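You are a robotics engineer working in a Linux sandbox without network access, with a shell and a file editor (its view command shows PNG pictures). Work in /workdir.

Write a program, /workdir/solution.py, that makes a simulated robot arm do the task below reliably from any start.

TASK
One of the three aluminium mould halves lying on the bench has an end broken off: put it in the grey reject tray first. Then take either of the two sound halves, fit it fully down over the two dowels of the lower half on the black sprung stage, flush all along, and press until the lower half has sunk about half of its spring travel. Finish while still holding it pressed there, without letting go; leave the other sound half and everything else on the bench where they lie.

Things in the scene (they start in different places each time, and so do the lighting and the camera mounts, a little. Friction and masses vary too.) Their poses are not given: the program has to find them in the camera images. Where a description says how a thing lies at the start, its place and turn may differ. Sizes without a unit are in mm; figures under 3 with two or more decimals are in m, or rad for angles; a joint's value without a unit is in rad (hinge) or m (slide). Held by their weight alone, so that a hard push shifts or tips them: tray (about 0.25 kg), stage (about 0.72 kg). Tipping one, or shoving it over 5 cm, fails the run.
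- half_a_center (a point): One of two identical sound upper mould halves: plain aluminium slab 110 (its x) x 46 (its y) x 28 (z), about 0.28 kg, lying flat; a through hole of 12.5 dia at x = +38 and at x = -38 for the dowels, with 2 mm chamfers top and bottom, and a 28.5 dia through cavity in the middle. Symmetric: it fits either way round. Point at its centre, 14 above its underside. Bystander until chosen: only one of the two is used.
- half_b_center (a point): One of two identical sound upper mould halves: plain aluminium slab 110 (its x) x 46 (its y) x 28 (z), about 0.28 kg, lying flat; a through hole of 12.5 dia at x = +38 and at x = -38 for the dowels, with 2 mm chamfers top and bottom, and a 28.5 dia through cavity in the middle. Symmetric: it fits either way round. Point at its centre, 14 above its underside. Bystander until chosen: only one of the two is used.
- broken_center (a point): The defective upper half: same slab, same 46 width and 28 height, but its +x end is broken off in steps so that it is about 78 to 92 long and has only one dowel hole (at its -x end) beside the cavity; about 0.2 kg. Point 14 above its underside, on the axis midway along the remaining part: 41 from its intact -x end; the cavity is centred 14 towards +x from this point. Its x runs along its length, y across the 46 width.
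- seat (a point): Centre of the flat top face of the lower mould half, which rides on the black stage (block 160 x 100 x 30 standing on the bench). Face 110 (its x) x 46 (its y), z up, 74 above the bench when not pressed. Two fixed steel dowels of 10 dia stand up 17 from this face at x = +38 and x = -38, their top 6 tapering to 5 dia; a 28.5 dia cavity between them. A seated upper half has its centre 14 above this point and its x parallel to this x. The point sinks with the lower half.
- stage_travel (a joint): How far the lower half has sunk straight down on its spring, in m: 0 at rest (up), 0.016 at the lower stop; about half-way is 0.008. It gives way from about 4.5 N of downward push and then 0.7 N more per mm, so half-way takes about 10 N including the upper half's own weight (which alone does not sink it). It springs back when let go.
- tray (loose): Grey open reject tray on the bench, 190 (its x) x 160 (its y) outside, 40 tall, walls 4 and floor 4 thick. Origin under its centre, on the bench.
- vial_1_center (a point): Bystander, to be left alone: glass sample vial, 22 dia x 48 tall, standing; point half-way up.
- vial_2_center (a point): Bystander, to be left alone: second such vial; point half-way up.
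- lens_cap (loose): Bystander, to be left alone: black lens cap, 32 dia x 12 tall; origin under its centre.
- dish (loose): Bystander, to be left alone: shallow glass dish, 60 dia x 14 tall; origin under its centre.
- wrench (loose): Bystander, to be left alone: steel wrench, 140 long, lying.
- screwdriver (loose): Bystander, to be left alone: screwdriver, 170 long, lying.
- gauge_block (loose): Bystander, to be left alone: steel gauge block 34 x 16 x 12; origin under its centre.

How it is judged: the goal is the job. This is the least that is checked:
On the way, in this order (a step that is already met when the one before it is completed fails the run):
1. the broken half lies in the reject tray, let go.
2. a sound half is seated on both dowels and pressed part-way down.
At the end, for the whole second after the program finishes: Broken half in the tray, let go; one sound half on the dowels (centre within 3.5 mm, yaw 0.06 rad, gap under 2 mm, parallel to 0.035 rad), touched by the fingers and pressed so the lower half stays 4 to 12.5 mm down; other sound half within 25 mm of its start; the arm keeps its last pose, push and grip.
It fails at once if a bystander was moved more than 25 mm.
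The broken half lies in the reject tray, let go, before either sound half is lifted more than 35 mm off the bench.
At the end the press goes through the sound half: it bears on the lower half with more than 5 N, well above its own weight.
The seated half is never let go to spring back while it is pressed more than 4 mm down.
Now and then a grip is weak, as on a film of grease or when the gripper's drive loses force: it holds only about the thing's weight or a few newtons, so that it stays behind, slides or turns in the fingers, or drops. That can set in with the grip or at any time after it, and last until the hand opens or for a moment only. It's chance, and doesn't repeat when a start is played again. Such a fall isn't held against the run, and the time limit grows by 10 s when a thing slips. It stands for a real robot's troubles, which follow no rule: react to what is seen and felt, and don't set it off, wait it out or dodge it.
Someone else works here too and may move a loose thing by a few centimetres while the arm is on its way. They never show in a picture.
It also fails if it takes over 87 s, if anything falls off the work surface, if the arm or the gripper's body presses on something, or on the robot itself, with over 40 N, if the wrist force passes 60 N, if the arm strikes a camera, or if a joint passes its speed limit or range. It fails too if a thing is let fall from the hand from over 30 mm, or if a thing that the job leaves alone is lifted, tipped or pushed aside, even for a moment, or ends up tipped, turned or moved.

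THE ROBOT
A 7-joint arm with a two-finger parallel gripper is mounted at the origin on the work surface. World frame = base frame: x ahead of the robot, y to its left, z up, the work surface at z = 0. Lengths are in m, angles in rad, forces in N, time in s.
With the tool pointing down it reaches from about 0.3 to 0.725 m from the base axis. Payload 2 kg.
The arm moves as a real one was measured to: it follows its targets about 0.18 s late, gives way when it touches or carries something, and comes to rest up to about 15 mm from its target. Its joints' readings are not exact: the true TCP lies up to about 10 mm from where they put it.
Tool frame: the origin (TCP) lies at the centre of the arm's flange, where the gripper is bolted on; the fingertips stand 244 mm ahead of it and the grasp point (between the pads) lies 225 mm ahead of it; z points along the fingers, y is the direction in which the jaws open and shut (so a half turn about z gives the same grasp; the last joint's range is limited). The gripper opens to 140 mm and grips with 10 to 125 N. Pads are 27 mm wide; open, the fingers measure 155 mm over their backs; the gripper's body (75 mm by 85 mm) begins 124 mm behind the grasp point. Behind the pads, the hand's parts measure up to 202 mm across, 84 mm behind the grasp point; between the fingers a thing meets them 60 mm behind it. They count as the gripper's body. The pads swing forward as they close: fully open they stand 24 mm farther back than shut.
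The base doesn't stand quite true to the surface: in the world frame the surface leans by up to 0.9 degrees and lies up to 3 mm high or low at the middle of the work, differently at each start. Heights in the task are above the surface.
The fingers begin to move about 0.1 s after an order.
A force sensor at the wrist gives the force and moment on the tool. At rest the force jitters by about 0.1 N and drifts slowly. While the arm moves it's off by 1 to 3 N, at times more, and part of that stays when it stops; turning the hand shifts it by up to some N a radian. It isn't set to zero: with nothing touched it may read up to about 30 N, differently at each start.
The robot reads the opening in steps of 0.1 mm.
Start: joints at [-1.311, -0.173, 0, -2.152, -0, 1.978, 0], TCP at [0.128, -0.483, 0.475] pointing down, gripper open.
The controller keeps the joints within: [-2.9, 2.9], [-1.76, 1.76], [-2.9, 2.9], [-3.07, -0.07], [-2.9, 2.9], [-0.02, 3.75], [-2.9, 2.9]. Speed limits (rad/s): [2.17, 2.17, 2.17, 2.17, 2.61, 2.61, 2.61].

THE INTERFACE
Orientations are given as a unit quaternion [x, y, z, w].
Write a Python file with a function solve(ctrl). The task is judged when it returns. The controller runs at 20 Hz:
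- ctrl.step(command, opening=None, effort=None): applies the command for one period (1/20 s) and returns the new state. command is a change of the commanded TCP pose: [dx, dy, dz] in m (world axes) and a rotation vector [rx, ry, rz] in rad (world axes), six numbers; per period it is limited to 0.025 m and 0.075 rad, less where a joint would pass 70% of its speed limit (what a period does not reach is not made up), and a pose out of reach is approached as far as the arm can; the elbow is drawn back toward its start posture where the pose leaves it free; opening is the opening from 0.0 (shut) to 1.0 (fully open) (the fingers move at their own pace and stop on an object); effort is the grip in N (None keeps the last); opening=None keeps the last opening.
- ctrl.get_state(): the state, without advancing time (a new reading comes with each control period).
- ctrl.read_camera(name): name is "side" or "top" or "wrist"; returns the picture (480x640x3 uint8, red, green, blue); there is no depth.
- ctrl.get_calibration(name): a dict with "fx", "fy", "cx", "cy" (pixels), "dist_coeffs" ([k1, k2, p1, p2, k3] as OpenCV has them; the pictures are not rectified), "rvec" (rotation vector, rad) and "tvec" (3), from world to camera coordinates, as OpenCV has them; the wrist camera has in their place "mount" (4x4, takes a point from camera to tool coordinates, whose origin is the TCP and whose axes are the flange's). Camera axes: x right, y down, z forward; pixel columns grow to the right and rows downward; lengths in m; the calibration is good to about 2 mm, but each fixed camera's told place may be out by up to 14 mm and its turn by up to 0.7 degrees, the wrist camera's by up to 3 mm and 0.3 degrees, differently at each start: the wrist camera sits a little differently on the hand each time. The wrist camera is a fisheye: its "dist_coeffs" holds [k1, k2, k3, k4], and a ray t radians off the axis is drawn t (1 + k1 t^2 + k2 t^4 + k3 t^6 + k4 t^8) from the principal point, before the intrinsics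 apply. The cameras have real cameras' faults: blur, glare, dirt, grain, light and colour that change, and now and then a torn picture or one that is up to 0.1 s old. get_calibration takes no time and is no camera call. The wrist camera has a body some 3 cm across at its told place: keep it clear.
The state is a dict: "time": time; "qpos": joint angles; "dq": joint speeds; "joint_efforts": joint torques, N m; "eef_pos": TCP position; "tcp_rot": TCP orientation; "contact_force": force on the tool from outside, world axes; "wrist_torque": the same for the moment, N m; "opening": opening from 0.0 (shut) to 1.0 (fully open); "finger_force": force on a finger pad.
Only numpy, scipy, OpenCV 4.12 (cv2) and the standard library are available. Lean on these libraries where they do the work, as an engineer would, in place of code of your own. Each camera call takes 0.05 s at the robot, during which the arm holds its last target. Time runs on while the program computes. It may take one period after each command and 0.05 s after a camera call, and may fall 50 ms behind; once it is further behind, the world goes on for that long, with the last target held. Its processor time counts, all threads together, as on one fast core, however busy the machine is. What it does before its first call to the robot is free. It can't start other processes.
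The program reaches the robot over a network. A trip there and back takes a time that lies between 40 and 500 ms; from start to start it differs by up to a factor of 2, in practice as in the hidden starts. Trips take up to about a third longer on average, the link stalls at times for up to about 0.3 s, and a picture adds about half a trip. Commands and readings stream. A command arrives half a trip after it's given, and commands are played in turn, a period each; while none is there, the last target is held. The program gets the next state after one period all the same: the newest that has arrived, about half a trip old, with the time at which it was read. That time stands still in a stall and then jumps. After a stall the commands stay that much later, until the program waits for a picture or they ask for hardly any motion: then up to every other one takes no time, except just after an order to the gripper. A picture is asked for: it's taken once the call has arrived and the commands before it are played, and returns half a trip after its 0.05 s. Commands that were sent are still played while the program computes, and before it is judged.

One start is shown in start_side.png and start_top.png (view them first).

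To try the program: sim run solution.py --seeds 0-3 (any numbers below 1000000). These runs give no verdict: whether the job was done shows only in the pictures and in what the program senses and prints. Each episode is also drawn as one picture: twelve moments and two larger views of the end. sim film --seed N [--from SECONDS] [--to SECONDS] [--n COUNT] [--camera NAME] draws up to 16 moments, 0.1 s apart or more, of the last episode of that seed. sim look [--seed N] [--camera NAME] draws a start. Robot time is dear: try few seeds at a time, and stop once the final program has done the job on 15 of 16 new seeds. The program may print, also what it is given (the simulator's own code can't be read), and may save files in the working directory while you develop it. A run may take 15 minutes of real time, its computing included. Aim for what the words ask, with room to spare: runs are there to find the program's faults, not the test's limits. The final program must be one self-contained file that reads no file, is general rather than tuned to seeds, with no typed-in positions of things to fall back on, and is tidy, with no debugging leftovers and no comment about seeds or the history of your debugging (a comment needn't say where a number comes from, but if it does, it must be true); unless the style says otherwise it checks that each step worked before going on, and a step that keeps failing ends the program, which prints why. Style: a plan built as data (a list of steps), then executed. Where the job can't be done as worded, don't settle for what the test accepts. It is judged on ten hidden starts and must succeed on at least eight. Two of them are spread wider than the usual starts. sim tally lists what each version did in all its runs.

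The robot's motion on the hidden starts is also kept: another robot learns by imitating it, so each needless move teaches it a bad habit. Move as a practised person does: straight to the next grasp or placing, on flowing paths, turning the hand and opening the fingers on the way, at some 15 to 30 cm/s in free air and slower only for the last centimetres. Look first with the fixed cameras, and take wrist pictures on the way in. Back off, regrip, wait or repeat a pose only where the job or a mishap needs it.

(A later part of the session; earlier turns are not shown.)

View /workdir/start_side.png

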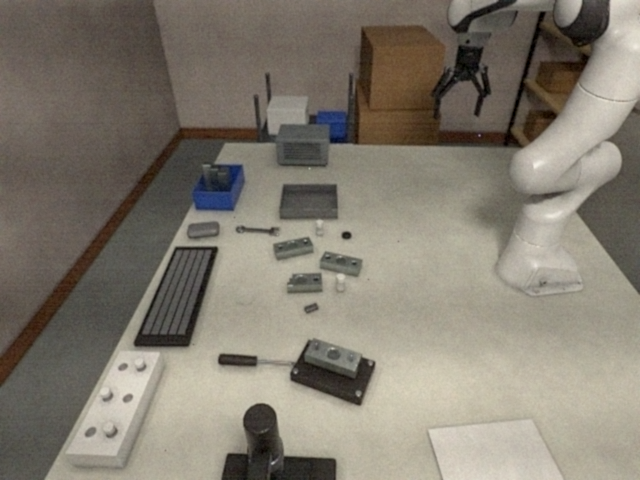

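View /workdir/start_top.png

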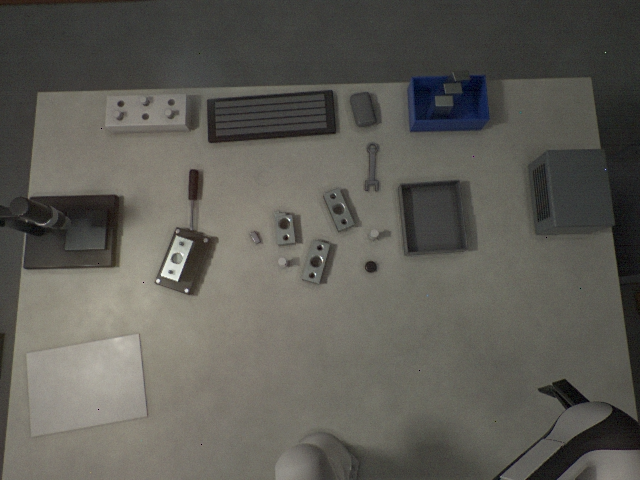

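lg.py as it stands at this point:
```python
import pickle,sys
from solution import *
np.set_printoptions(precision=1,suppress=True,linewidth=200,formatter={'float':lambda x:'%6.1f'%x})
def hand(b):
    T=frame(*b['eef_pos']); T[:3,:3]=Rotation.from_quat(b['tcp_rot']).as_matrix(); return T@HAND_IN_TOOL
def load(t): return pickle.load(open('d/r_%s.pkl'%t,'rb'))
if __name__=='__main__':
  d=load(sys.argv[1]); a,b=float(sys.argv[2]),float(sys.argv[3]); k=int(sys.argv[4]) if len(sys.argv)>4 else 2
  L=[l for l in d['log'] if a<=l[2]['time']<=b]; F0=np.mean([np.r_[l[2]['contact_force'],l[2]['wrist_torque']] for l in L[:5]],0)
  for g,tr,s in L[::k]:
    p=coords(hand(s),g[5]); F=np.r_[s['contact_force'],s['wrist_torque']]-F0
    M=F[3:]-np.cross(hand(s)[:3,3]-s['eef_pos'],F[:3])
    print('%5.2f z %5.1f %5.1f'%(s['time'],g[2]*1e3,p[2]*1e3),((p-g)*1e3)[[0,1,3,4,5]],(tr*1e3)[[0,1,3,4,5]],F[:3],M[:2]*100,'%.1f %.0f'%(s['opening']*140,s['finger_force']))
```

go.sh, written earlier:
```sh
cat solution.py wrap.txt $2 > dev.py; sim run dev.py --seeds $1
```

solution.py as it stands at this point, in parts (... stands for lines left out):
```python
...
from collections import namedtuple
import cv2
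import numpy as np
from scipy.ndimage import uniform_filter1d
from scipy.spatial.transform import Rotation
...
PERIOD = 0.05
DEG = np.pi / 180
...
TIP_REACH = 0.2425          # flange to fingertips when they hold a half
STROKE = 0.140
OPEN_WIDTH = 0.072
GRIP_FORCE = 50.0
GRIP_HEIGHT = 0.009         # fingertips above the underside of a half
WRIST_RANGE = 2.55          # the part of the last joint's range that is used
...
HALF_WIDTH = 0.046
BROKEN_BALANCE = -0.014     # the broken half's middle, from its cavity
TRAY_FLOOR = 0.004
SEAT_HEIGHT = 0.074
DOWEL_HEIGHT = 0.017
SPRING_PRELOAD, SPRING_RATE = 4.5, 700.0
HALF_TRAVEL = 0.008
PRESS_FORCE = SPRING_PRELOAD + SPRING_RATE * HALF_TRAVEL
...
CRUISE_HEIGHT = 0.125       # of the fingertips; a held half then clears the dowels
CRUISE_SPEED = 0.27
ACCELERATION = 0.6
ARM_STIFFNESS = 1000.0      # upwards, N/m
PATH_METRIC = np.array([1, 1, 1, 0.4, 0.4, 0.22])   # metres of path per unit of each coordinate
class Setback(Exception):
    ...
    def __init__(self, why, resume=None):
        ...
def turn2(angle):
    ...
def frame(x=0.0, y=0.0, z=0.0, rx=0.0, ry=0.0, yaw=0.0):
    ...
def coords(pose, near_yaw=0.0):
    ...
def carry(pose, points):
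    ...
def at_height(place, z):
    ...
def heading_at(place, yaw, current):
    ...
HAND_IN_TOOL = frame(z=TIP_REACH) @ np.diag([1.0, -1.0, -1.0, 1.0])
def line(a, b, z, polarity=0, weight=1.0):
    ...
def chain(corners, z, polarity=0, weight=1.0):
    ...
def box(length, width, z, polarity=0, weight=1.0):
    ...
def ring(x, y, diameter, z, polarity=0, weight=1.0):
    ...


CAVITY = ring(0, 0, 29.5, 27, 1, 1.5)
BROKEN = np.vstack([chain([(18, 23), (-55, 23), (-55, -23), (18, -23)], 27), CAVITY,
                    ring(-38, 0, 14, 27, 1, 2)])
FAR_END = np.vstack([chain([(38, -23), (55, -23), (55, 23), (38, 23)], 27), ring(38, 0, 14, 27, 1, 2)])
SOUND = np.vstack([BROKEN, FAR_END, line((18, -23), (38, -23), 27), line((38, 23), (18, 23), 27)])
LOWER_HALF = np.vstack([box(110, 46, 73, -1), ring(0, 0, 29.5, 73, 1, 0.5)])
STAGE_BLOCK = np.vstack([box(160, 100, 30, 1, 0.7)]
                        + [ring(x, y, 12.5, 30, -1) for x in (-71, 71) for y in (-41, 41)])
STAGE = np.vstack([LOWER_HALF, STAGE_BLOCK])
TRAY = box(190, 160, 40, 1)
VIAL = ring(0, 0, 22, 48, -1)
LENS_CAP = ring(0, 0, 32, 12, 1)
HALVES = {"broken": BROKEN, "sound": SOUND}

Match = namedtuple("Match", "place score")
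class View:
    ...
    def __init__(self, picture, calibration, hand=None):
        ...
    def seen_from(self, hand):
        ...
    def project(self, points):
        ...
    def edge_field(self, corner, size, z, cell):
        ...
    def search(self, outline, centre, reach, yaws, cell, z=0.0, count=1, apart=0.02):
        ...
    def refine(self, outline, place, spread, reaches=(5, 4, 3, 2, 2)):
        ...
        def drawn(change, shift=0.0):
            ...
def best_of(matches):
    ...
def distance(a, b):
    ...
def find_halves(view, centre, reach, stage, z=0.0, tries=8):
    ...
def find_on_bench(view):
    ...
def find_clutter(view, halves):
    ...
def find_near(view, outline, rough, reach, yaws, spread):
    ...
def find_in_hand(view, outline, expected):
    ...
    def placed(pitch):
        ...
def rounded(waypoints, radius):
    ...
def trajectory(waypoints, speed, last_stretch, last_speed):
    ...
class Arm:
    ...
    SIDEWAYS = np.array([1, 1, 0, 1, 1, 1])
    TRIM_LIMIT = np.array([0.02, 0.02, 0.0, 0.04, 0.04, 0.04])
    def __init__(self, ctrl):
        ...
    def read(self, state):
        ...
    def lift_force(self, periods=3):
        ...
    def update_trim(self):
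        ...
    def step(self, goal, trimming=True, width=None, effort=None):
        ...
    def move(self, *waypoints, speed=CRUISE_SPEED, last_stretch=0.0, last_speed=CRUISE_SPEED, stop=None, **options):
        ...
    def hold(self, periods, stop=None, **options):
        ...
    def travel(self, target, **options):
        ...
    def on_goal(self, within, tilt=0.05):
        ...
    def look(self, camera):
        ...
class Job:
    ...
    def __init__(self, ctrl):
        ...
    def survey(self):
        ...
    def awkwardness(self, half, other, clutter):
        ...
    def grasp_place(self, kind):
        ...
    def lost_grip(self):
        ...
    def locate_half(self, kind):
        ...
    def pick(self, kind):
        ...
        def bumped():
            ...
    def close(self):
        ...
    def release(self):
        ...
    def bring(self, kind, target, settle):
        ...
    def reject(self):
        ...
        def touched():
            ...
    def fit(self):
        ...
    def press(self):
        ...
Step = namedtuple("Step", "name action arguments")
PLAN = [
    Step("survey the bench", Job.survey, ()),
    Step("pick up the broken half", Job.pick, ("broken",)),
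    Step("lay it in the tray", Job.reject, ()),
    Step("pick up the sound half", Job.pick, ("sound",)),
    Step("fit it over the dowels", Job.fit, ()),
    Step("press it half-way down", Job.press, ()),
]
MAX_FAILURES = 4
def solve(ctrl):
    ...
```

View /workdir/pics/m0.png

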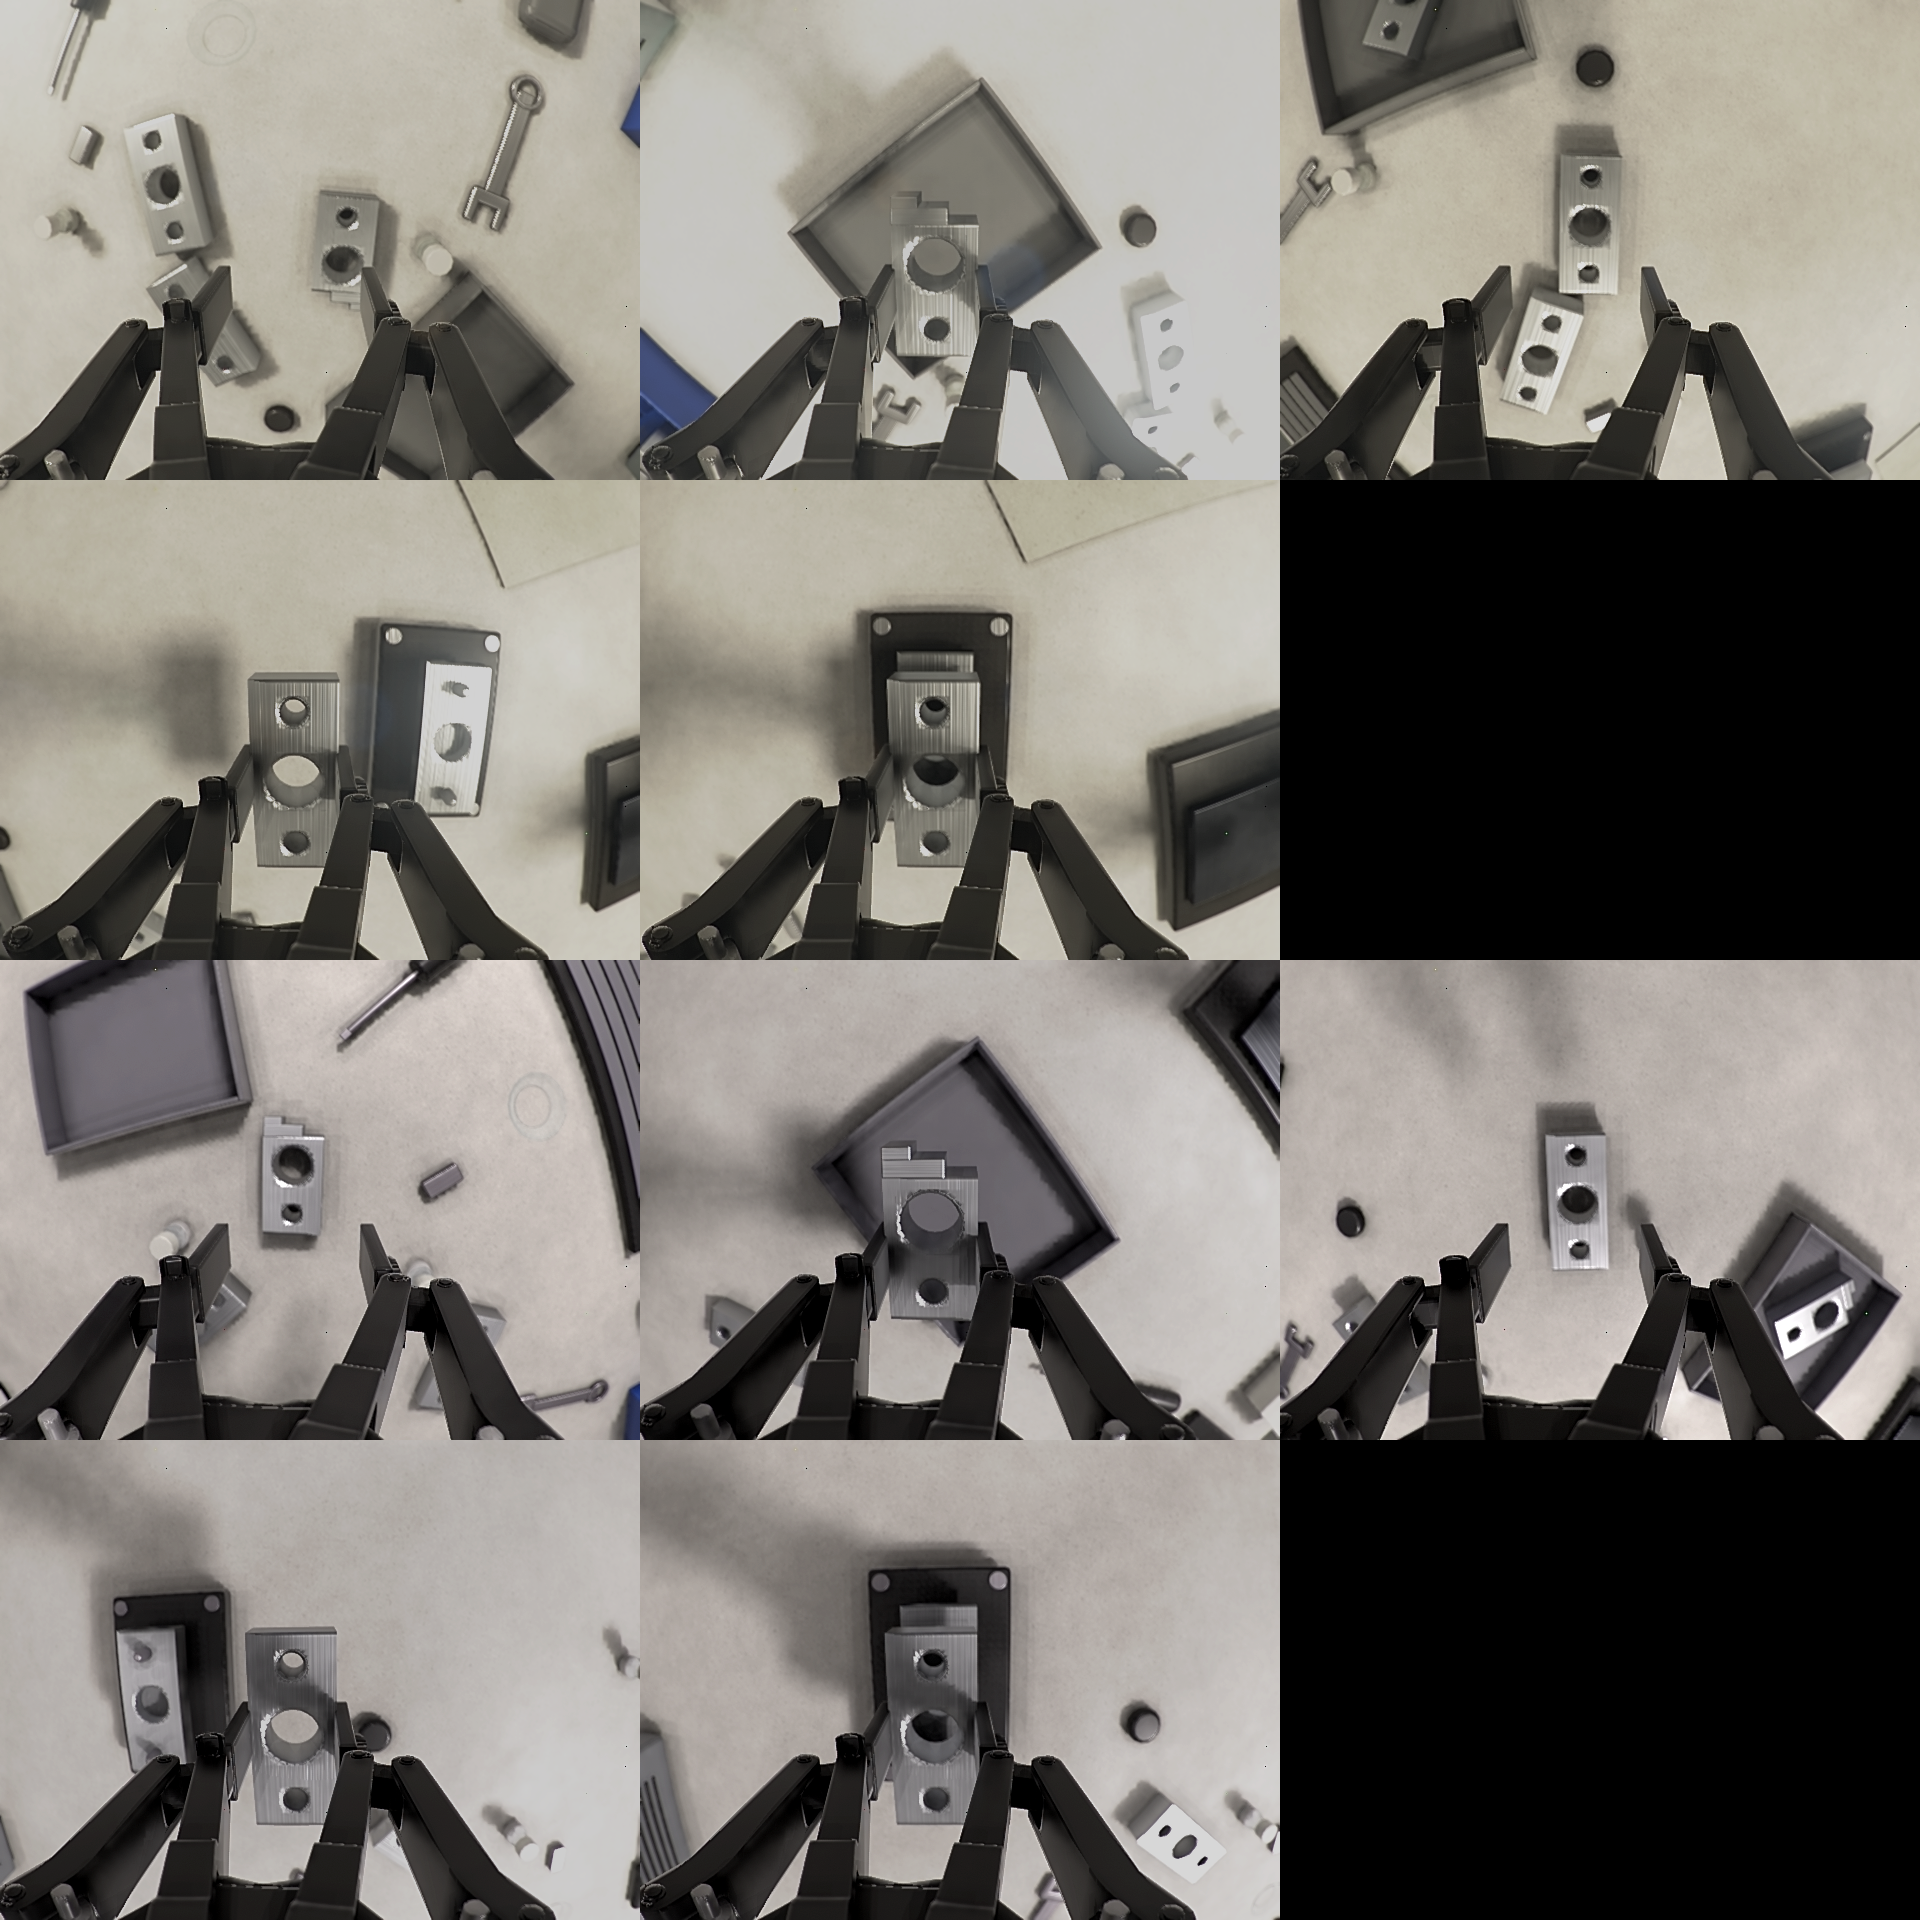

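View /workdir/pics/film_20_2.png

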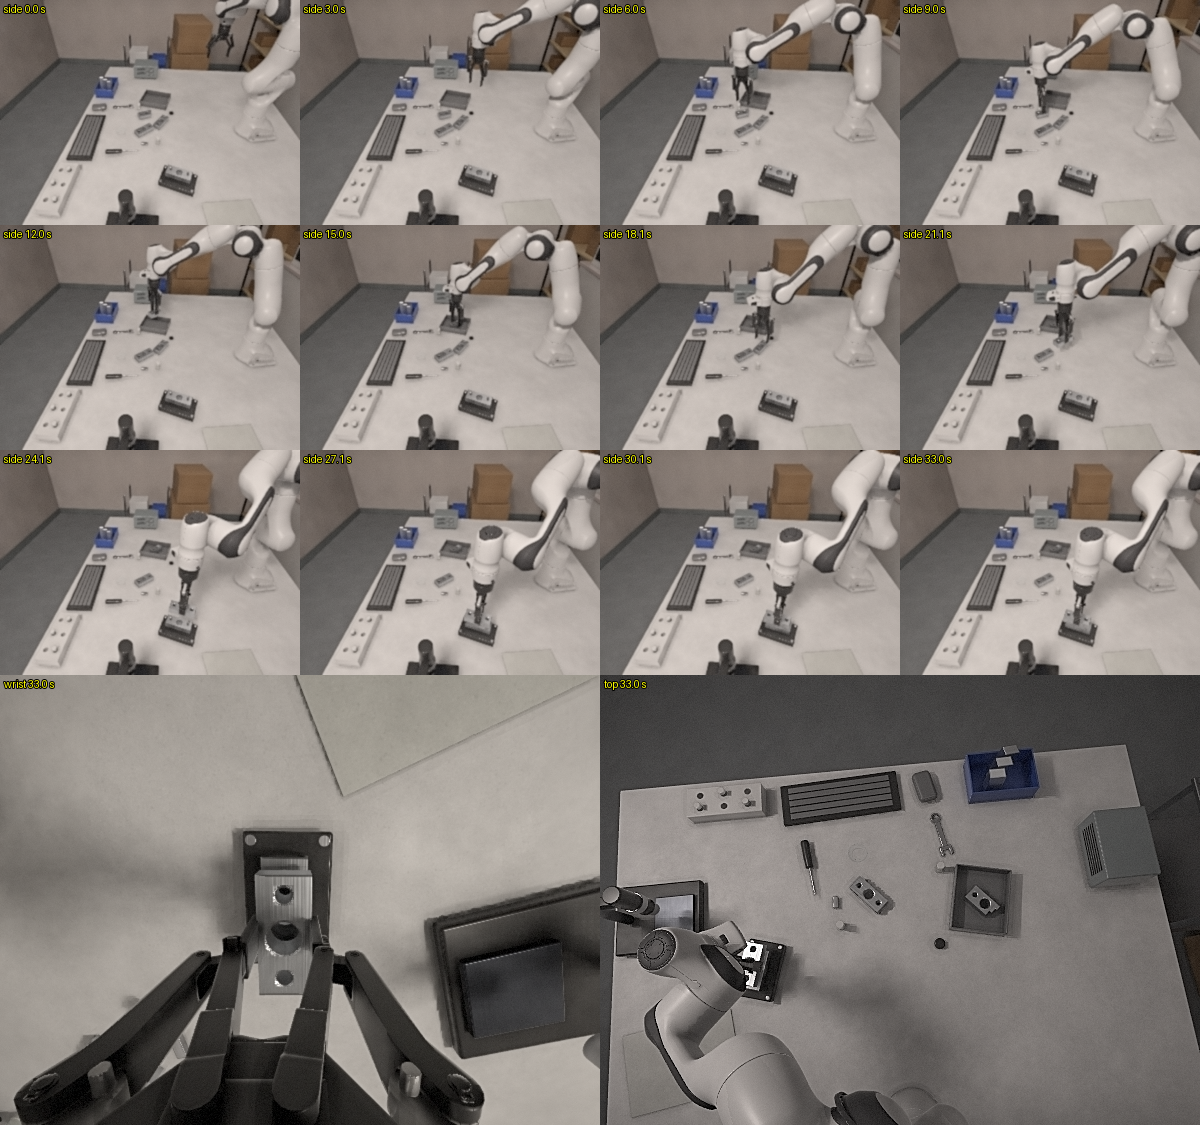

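```bash
cd /workdir; cat > t6.py <<'E'
from lg import *
def draw(im,v,items,z=3,box=(100,400,170,540)):
    im=im[box[0]:box[1],box[2]:box[3],::-1].astype('f'); im=np.clip(im*230/np.percentile(im,99),0,255).astype('uint8')
    im=cv2.resize(im,None,fx=z,fy=z,interpolation=cv2.INTER_CUBIC)
    for M,T,c in items:
        for p in v.project(carry(T,M[:,:3])): cv2.circle(im,tuple(((p-[box[2],box[0]]+.5)*z).astype(int).tolist()),1,c,-1)
    return im
if __name__=='__main__':
  rows=[]
  for t in sys.argv[1:]:
    d=load(t); r=[]
    for n,im,s,k,pl,held in d['pics'][-2:]:
        v=View(im,d['cal']['wrist'],hand(s)); st=d['places']['stage']
        m=v.refine(STAGE_BLOCK[STAGE_BLOCK[:,0]<0],v.search(STAGE_BLOCK,st,.02,[st[5]],.001,st[2])[0].place*[1,1,1,0,0,1]+st*[0,0,0,1,1,0],[.01,.01,.01,.001,.001,.03])
        print(coords(hand(s))*1e3,st*1e3,m.place*1e3,m.score,s['dq']*1e3)
        r.append(draw(im,v,[(STAGE,frame(*st),(0,0,255)),(SOUND,hand(s)@frame(*d['held']),(0,255,0))],box=(100,400,90,500) if t=='20144' else (100,400,130,540),z=2.4))
    rows.append(np.hstack(r))
  cv2.imwrite('pics/m0.png',np.vstack(rows))
E
python3 t6.py 36148 20144
```

View /workdir/pics/m0.png

```text
[ 404.5  270.8  126.9   -8.9    2.8 -261.5] [ 434.2  371.5    6.7   -9.0   19.0 -285.1] [ 435.3  372.4    1.6   -9.1   19.0 -294.9] 0.8469529613728113 [  58.9   -2.1  -69.9    1.2   -0.6    1.7    8.2]
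[ 437.9  375.5  101.7  -25.8  -22.5 -277.4] [ 434.2  371.5    6.7   -9.0   19.0 -285.1] [ 434.7  374.8   -3.3   -9.0   19.0 -286.9] 0.9736821566546232 [   1.9   -1.4   -0.7   -0.2   -0.3    0.5   -0.6]
[ 484.1 -225.3  128.9  -12.9    2.4   54.6] [ 498.4 -334.0    3.4    3.8   -4.7   59.3] [ 498.8 -335.1    0.2    3.8   -4.7   62.7] 0.9349598078248769 [ -33.6   -0.5   46.1    3.4   -0.3   -6.9    0.8]
[ 503.6 -337.4   93.7   12.8    0.5   45.2] [ 498.4 -334.0    3.4    3.8   -4.7   59.3] [ 495.9 -336.1   -6.9    3.8   -4.7   57.6] 0.9843860463044856 [  -9.7   -0.3    9.3    0.0   -1.6   -0.6    2.3]
```

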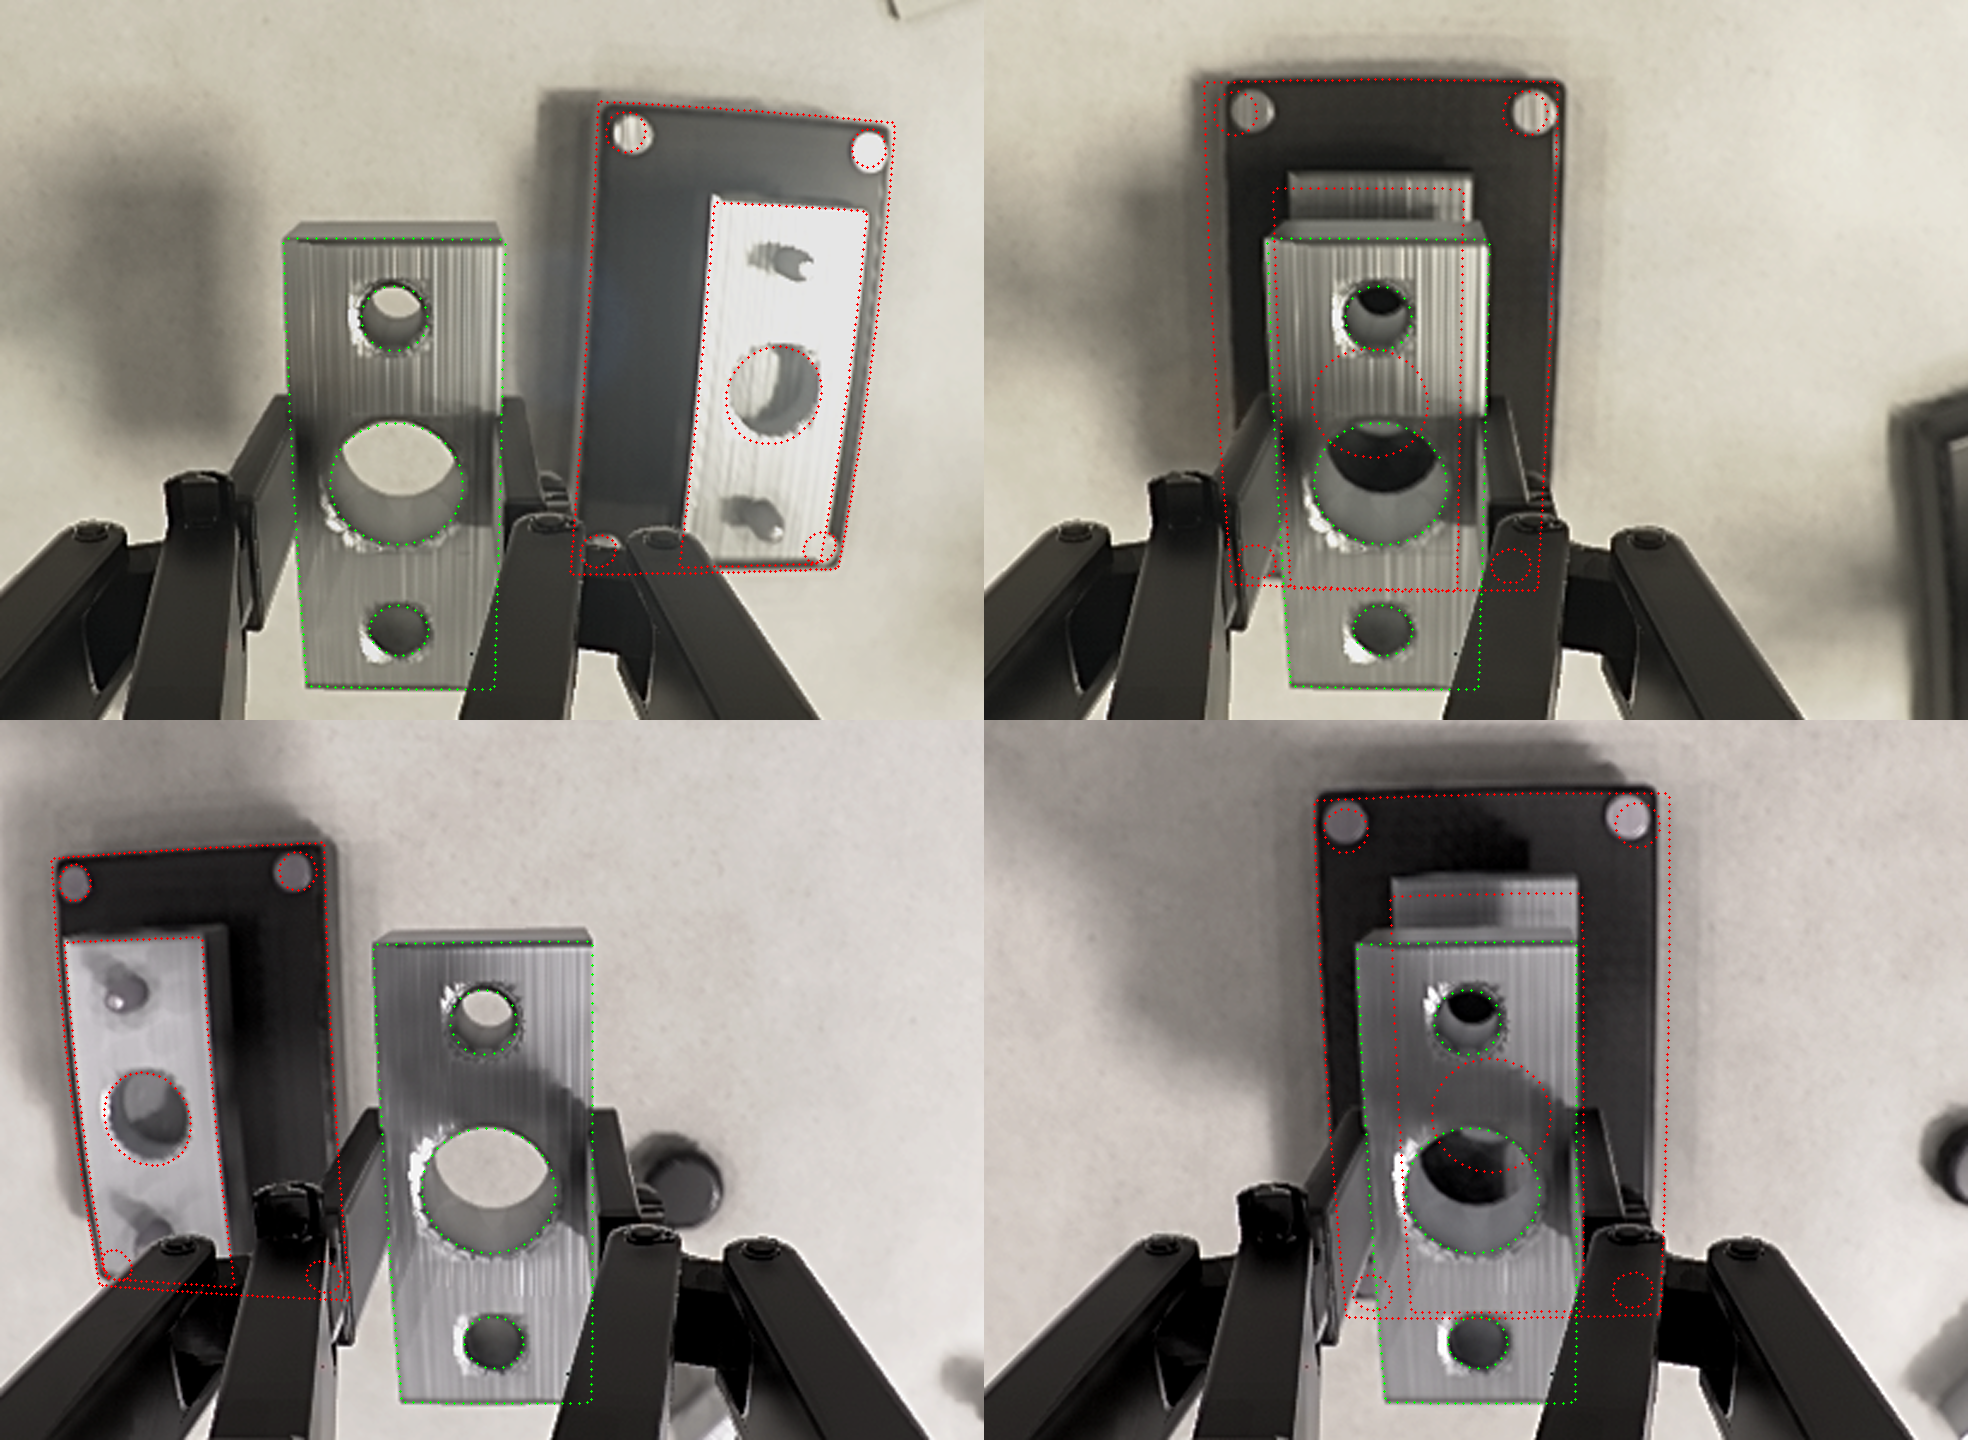

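```bash
cd /workdir; cat > cal.txt <<'E'
def _solve(ctrl):
    job=Job(ctrl); job.survey(); arm=job.arm; st=job.places['stage']
    y0=heading_at(st,st[5],0)
    for dx,dy,z,dyaw in [(0,0,.24,-1.5),(.06,0,.13,-1.5),(.06,0,.13,0),(.06,0,.25,0),(.06,.08,.16,0),(.06,-.08,.16,0),(-.0,0,.16,0),(.13,0,.16,0),(.06,0,.13,1.5),(0.0,0,.24,1.5)]:
        p=st[:2]+turn2(y0+dyaw)@[dx,dy]
        arm.move(np.r_[p,z,0,0,y0+dyaw],trimming=False); arm.hold(16,trimming=False); arm.look('wrist')
E
sh go.sh 1,2,5 cal.txt
```

```text
seed 1: ran (27.26 s, 0.33 s of it while the program computed)
  peaks (forces smoothed over 0.04 s; joint_speed as a share of its limit): {'wrist_N': 1.56, 'joint_speed': 0.47}
  printed:
    log 19397 lag 10
seed 2: ran (30.08 s, 0.24 s of it while the program computed)
  peaks (forces smoothed over 0.04 s; joint_speed as a share of its limit): {'wrist_N': 1.69, 'joint_speed': 0.48}
  printed:
    log 36148 lag 10
seed 5: ran (26.17 s, 0.23 s of it while the program computed)
  peaks (forces smoothed over 0.04 s; joint_speed as a share of its limit): {'wrist_N': 1.5, 'joint_speed': 0.43}
  printed:
    log 37897 lag 8
seed 1 drawn, picture: /workdir/pics/film_23_1.png
seed 2 drawn, picture: /workdir/pics/film_23_2.png
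seed 5 drawn, picture: /workdir/pics/film_23_5.png
3 run
```

```bash
cd /workdir; mkdir -p cal; for t in 19397 36148 37897; do cp d/r_$t.pkl cal/; done; cat > t7.py <<'E'
from lg import *
from t6 import draw
from scipy.optimize import least_squares
DH=[(0,.333,0),(0,0,-np.pi/2),(0,.316,np.pi/2),(.0825,0,np.pi/2),(-.0825,.384,-np.pi/2),(0,0,np.pi/2),(.088,0,np.pi/2)]
def fk(q):
    T=np.eye(4)
    for (a,d,al),t in zip(DH,q): T=T@frame(x=a)@frame(rx=al)@frame(z=d,yaw=t)
    return T@frame(z=.107)
def edges(v,M,T,reach=3):
    sm=cv2.GaussianBlur(v.grey,(0,0),.7); P=M[:,:3]; N=np.c_[M[:,3:5],0*P[:,0]]
    uv=v.project(carry(T,P)); al=v.project(carry(T,P+1e-3*np.cross([0,0,1],N)))-uv; al/=np.linalg.norm(al,axis=1,keepdims=True)
    n=np.c_[-al[:,1],al[:,0]]; n*=np.sign(((v.project(carry(T,P+1e-3*N))-uv)*n).sum(1))[:,None]
    s=np.arange(-reach-.75,reach+.76,.25)
    pr=sum(cv2.remap(sm,(uv[:,None]+k*al[:,None]+s[None,:,None]*n[:,None]).astype('f'),None,cv2.INTER_CUBIC) for k in(-1,0,1))
    g=(pr[:,6:]-pr[:,:-6])/pr.mean(1,keepdims=True)*M[:,5:6]; k=g.argmax(1); s=s[3:-3]
    cam=np.linalg.inv(v.to_camera@T)[:3,3]
    facing=((cam-P)*N).sum(1)>0
    tg=uv+s[k][:,None]*n
    ok=(g.max(1)>.15)&(k>0)&(k<len(s)-1)&~(facing&(M[:,7]<2))&((tg[:,1]<262)|((tg[:,0]>255)&(tg[:,0]<335)&(tg[:,1]<420))|((tg[:,1]<295)&((tg[:,0]<195)|(tg[:,0]>395))))
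    return ok,tg,n
parts=[box(110,46,73,-1),box(160,100,29,1),np.vstack([ring(x,y,12.5,31,-1) for x in(-71,71) for y in(-41,41)])]
M=np.vstack([np.c_[p,np.full(len(p),i)] for i,p in enumerate(parts)])
def model(g):
    m=M.copy(); k=M[:,7]
    for i in range(3):
        m[k==i,0]+=np.sign(M[k==i,0])*g[2*i]*(1 if i==2 else abs(M[k==i,3])); m[k==i,1]+=np.sign(M[k==i,1])*g[2*i+1]*(1 if i==2 else abs(M[k==i,4]))
    m[k==2,2]+=g[6]; m[k==2,:2]+=M[k==2,3:5]*g[7]
    return m
ims=[]
for t in ('19397','36148','37897'):
    d=pickle.load(open('cal/r_%s.pkl'%t,'rb')); obs=[]
    for n,im,s,k,pl,held in d['pics'][1:]:
        v=View(im,d['cal']['wrist'],hand(s))
        m=find_near(v,STAGE,pl['stage'],.06,np.arange(-6,7,3)*DEG,[.01,.01,.01,.03,.03,.1])
        print(m.place*1e3,'%.2f'%m.score)
        obs.append((v,s,edges(v,M,frame(*m.place))))
    print('fk check',(np.linalg.inv(fk(s['qpos']))@hand(s)@np.linalg.inv(HAND_IN_TOOL)).round(4).ravel()*1e3)
    off=np.linalg.inv(fk(s['qpos']))@hand(s)@np.linalg.inv(HAND_IN_TOOL)
    mount=d['cal']['wrist']['mount']
    def res(x,split=False):
        mm=model(x[20:28]); P=carry(frame(*(m.place+x[:6])),mm[:,:3]); r=[]
        for v,s,(ok,tg,n) in obs:
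            v.to_camera=np.linalg.inv(fk(s['qpos']+x[6:13])@off@mount@frame(*x[13:19]))
            r.append((((v.project(P)-tg)*n).sum(1)-x[19]*1e3*M[:,5])[ok])
        if split: return r
        return np.concatenate(r+[x[6:13]/.02,x[13:16]/.002,x[16:19]/.003,x[20:28]/.0005])
    x=least_squares(res,np.zeros(28),loss='soft_l1',f_scale=.7,x_scale=1e-3).x
    print('stage',(m.place+x[:6])*1e3,'\nq',x[6:13]*1e3,'mount',x[13:19]*1e3,'bloom',x[19]*1e3,'\nmodel',x[20:]*1e3)
    R=res(x,True); print('rms',[round(float(np.sqrt(np.mean(r**2))),2) for r in R])
    for v,s,_ in obs[2:3]:
        a=fk(s['qpos'])@off; b=fk(s['qpos']+x[6:13])@off; az=np.arctan2(a[1,3],a[0,3]); Rz=frame(yaw=az)[:3,:3]
        print('true-read rot (radial,tang,z)',Rz.T@Rotation.from_matrix(b[:3,:3]@a[:3,:3].T).as_rotvec()*1e3)
    im=np.full((480,640,3),255,'uint8')
    for (v,s,(ok,tg,n)),r in zip(obs,R):
        for p,nn,e in zip(tg[ok],n[ok],r): cv2.line(im,tuple(p.astype(int).tolist()),tuple((p+6*e*nn).astype(int).tolist()),(0,0,200))
    ims.append(cv2.resize(im[30:420,130:480],None,fx=1.8,fy=1.8))
cv2.imwrite('pics/m0.png',np.hstack(ims))
E
OMP_NUM_THREADS=1 python3 t7.py
```

View /workdir/pics/m0.png

```text
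[ 411.8 -370.1    2.1   -6.4   18.2  309.9] 0.94
[ 413.1 -367.1    1.8   -6.4   10.1  316.7] 0.93
[ 418.1 -366.6    3.2  -13.1   12.5  315.0] 0.95
[ 416.0 -370.3    2.2  -17.2   18.5  308.1] 0.95
[ 419.0 -367.4    4.0   -3.7   14.4  315.9] 0.92
[ 416.6 -367.6    1.5  -34.0   19.3  312.1] 0.93
[ 416.5 -367.4    3.0  -21.8   34.7  311.5] 0.93
[ 417.9 -367.3    4.8   -9.7    5.8  313.0] 0.84
[ 418.0 -362.6    3.2  -18.9    7.7  315.6] 0.96
[ 414.3 -366.5    1.9  -31.2   16.2  309.1] 0.93
fk check [1000.0   -0.0    0.0    0.0   -0.0 1000.0    0.0    0.0   -0.0   -0.0 1000.0   -0.0    0.0    0.0    0.0 1000.0]
stage [ 416.6 -355.5   -0.8    2.0    6.0  314.3] 
q [  -0.0   -1.7    1.0   -2.6   22.7   -7.5  -11.9] mount [   2.8   -3.4    4.1   -1.9   -2.3   -0.8] bloom 0.05874093075148258 
model [  -0.5    0.5   -0.9   -0.7   -0.9   -0.8    0.8   -0.3]
rms [0.35, 0.39, 0.43, 0.36, 0.41, 0.37, 0.38, 0.67, 0.38, 0.29]
true-read rot (radial,tang,z) [  18.5    8.5   -0.2]
[ 438.2  368.6    1.1   19.4  -33.0 -295.1] 0.91
[ 433.5  371.2    0.7   16.3  -32.0 -288.8] 0.93
[ 436.4  372.9   -0.1   16.5  -16.6 -289.7] 0.94
[ 438.8  371.2   -0.6   11.0  -20.2 -295.7] 0.95
[ 436.6  373.3    1.1   25.0  -22.6 -296.5] 0.91
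[ 436.1  372.4    0.1    0.0  -10.9 -289.2] 0.95
[ 436.6  373.8    2.0   17.7  -11.1 -292.3] 0.94
[ 436.0  372.6   -0.4   10.3  -36.1 -292.0] 0.76
[ 433.8  376.4    1.2   13.2  -18.7 -290.6] 0.94
[ 435.7  374.3    0.9   -3.7  -15.1 -294.0] 0.94
fk check [1000.0    0.0    0.0    0.0   -0.0 1000.0   -0.0   -0.0   -0.0    0.0 1000.0   -0.0    0.0    0.0    0.0 1000.0]
stage [ 419.8  380.2    5.1   16.4    4.7 -276.9] 
q [  -0.0    8.6    9.2   -4.3   22.3   -1.8  -17.0] mount [   1.5   -0.8   -6.8   -1.0   -6.6   -1.0] bloom 0.037356590933838904 
model [  -0.9    0.3   -1.0   -0.9   -1.1   -0.9    1.1   -0.3]
rms [0.49, 0.47, 0.64, 0.31, 0.39, 0.51, 0.4, 0.54, 0.52, 0.46]
true-read rot (radial,tang,z) [  22.1   14.8   13.7]
[ 478.0 -341.7   -7.2    2.4    4.5 -159.8] 0.96
[ 479.0 -338.6   -8.5   -3.6    7.0 -154.2] 0.96
[ 477.4 -339.1   -6.4   -3.2    9.7 -154.8] 0.96
[ 475.7 -342.3   -7.4   -5.5    7.5 -161.3] 0.96
[ 477.9 -339.7   -5.3    6.2    7.9 -158.2] 0.93
[ 476.0 -339.5   -8.1  -20.6   16.9 -155.8] 0.95
[ 476.6 -339.6   -6.7   -2.9   17.9 -156.0] 0.96
[ 476.9 -339.2   -6.5   -7.6   -7.4 -158.1] 0.95
[ 478.1 -342.0   -5.9  -11.2    8.9 -153.8] 0.95
[ 475.4 -345.2   -6.8  -22.0   12.8 -158.4] 0.95
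fk check [1000.0    0.0    0.0    0.0   -0.0 1000.0    0.0    0.0   -0.0   -0.0 1000.0   -0.0    0.0    0.0    0.0 1000.0]
stage [ 475.3 -332.3   -8.8   17.9   14.8 -157.8] 
q [  -0.0   13.5   -5.1   -2.0   21.2   -2.9  -13.5] mount [  -0.9    2.8   -2.5   -0.3   -0.7   -0.3] bloom 0.24134078489904975 
model [  -1.1    0.2   -0.9   -0.7   -0.9   -0.9    0.5   -0.4]
rms [0.34, 0.37, 0.32, 0.29, 0.34, 0.35, 0.35, 0.35, 0.35, 0.33]
true-read rot (radial,tang,z) [  18.3   18.9   -2.6]
/workdir/t7.py:15: RuntimeWarning: invalid value encountered in divide
  g=(pr[:,6:]-pr[:,:-6])/pr.mean(1,keepdims=True)*M[:,5:6]; k=g.argmax(1); s=s[3:-3]
```

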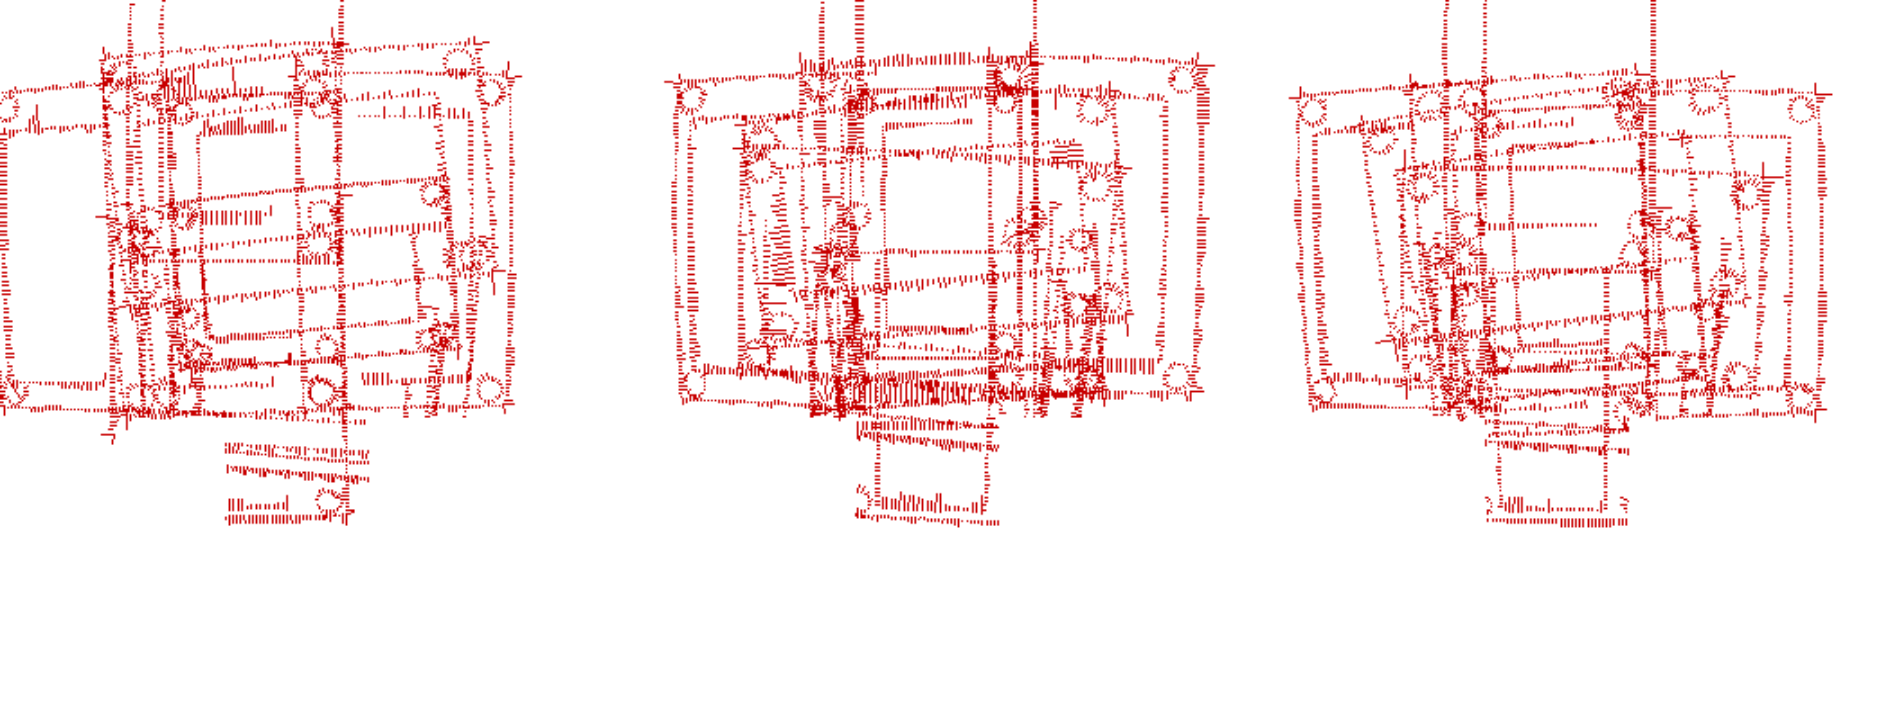

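```bash
cd /workdir; python3 - <<'E'
import re
s=open('solution.py').read()
s=s.replace('''LOWER_HALF = np.vstack([box(110, 46, 73, -1), ring(0, 0, 29.5, 73, 1, 0.5)])
STAGE_BLOCK = np.vstack([box(160, 100, 30, 1, 0.7)]
                        + [ring(x, y, 12.5, 30, -1) for x in (-71, 71) for y in (-41, 41)])''',
'''LOWER_HALF = np.vstack([box(108.5, 46.5, 73, -1), ring(0, 0, 29.5, 73, 1, 0.5)])
STAGE_BLOCK = np.vstack([box(158.2, 98.4, 29, 1, 0.7)]
                        + [ring(x, y, 12, 32, -1) for x in (-70, 70) for y in (-40, 40)])''')
open('solution.py','w').write(s)
E
cat > t8.py <<'E'
from lg import *
from t6 import draw
exec(open('t7.py').read().split('def edges')[0].split('least_squares\n')[1])
def jac(q):
    T=fk(q); J=[]
    for e in np.eye(7)*1e-6:
        U=fk(q+e); J.append(np.r_[U[:3,3]-T[:3,3],Rotation.from_matrix(U[:3,:3]@T[:3,:3].T).as_rotvec()]/1e-6)
    return np.array(J).T
for q in ([0,-.2,0,-2.5,0,2.3,0],[0,.2,0,-2.05,0,2.25,0],[0,.68,0,-1.36,0,2.04,0]):
    q=np.array(q,float); J=jac(q); K=np.diag([40,30,50,25,35,25,10.])+J.T@np.diag([750,750,750,15,15,15.])@J
    A=np.eye(6); A[0,4]=-.2425; A[1,3]=.2425; Jt=A@J; C=Jt@np.linalg.inv(K)@Jt.T
    print(fk(q)[:3,3]*1e3,'per N up',C[:,2]*1e3*10,'(x10)  rot stiffness',np.diag(np.linalg.inv(C)))
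B=np.array([0,0,0,0,.022,-.010,-.013])
def true(s): return fk(s['qpos']+B)@HAND_IN_TOOL
for t in ('19397','36148','37897'):
    d=pickle.load(open('cal/r_%s.pkl'%t,'rb')); print(t)
    for n,im,s,k,pl,held in d['pics'][1:]:
        v=View(im,d['cal']['wrist'],true(s))
        m=find_near(v,STAGE,pl['stage'],.06,np.arange(-6,7,3)*DEG,[.01,.01,.01,.03,.03,.1])
        print(m.place*1e3,'%.2f'%m.score)
E
OMP_NUM_THREADS=1 python3 t8.py
```

```text
[ 447.4   -0.0  357.8] per N up [   5.6    0.0   11.0    0.0  -18.1    0.0] (x10)  rot stiffness [1260.7  904.5 1070.5  142.2  161.1   25.0]
[ 582.2   -0.0  342.3] per N up [   4.5    0.0   11.7    0.0  -15.3    0.0] (x10)  rot stiffness [1376.7  852.9  958.4  142.3  194.3   25.0]
[ 730.7    0.0  319.8] per N up [   3.7    0.0   12.2    0.0  -12.8    0.0] (x10)  rot stiffness [2390.7  829.9  896.2  114.7  350.3   24.9]
19397
[ 414.6 -356.8    5.6   13.0   11.8  315.0] 0.96
[ 414.6 -357.9    4.8   11.2    4.5  316.6] 0.95
[ 418.2 -357.5    4.7    5.6    7.6  316.0] 0.96
[ 417.6 -357.3    4.8    2.5   14.7  313.5] 0.97
[ 418.2 -356.5    4.8   15.6   11.8  316.8] 0.91
[ 417.9 -357.9    4.6   -9.2   14.4  314.6] 0.96
[ 417.3 -357.6    5.0   -4.1   32.2  312.6] 0.95
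[ 418.2 -357.1    5.8    9.8    2.6  315.1] 0.85
[ 418.0 -354.0    4.2    2.0    4.3  315.1] 0.97
[ 416.9 -354.5    5.0   -7.0   11.8  313.9] 0.95
36148
[ 426.5  373.5    4.6   24.8   -9.4 -291.1] 0.93
[ 425.4  374.1    3.5   21.8   -8.0 -289.6] 0.94
[ 427.9  376.2    3.7   23.9    1.1 -288.1] 0.94
[ 426.6  376.9    4.5   21.8    0.8 -290.1] 0.96
[ 426.9  377.6    5.3   31.0   -0.6 -292.5] 0.91
[ 426.9  376.8    3.7   11.6    2.1 -288.4] 0.95
[ 426.6  377.1    4.8   24.3    7.5 -290.8] 0.94
[ 427.1  377.3    4.3   21.7   -8.2 -289.2] 0.76
[ 424.8  378.7    4.0   20.0   -0.1 -289.0] 0.93
[ 423.5  378.5    4.5    8.6    1.2 -288.6] 0.94
37897
[ 479.8 -328.1   -3.4   23.9    6.0 -154.8] 0.95
[ 480.3 -329.2   -4.5   15.7    5.6 -152.8] 0.95
[ 477.0 -329.5   -4.0   16.9   11.8 -153.3] 0.95
[ 476.6 -328.8   -3.5   16.3    6.6 -154.6] 0.96
[ 477.0 -328.4   -3.3   26.8    8.9 -155.3] 0.94
[ 477.3 -329.4   -3.8    3.7    9.6 -152.5] 0.96
[ 476.8 -329.1   -4.0   17.1    9.8 -153.7] 0.95
[ 477.5 -328.6   -3.7   15.2   -2.9 -153.7] 0.95
[ 477.3 -333.0   -4.7   10.4   10.0 -153.6] 0.96
[ 476.7 -332.8   -3.4    3.3    8.3 -153.9] 0.94
```

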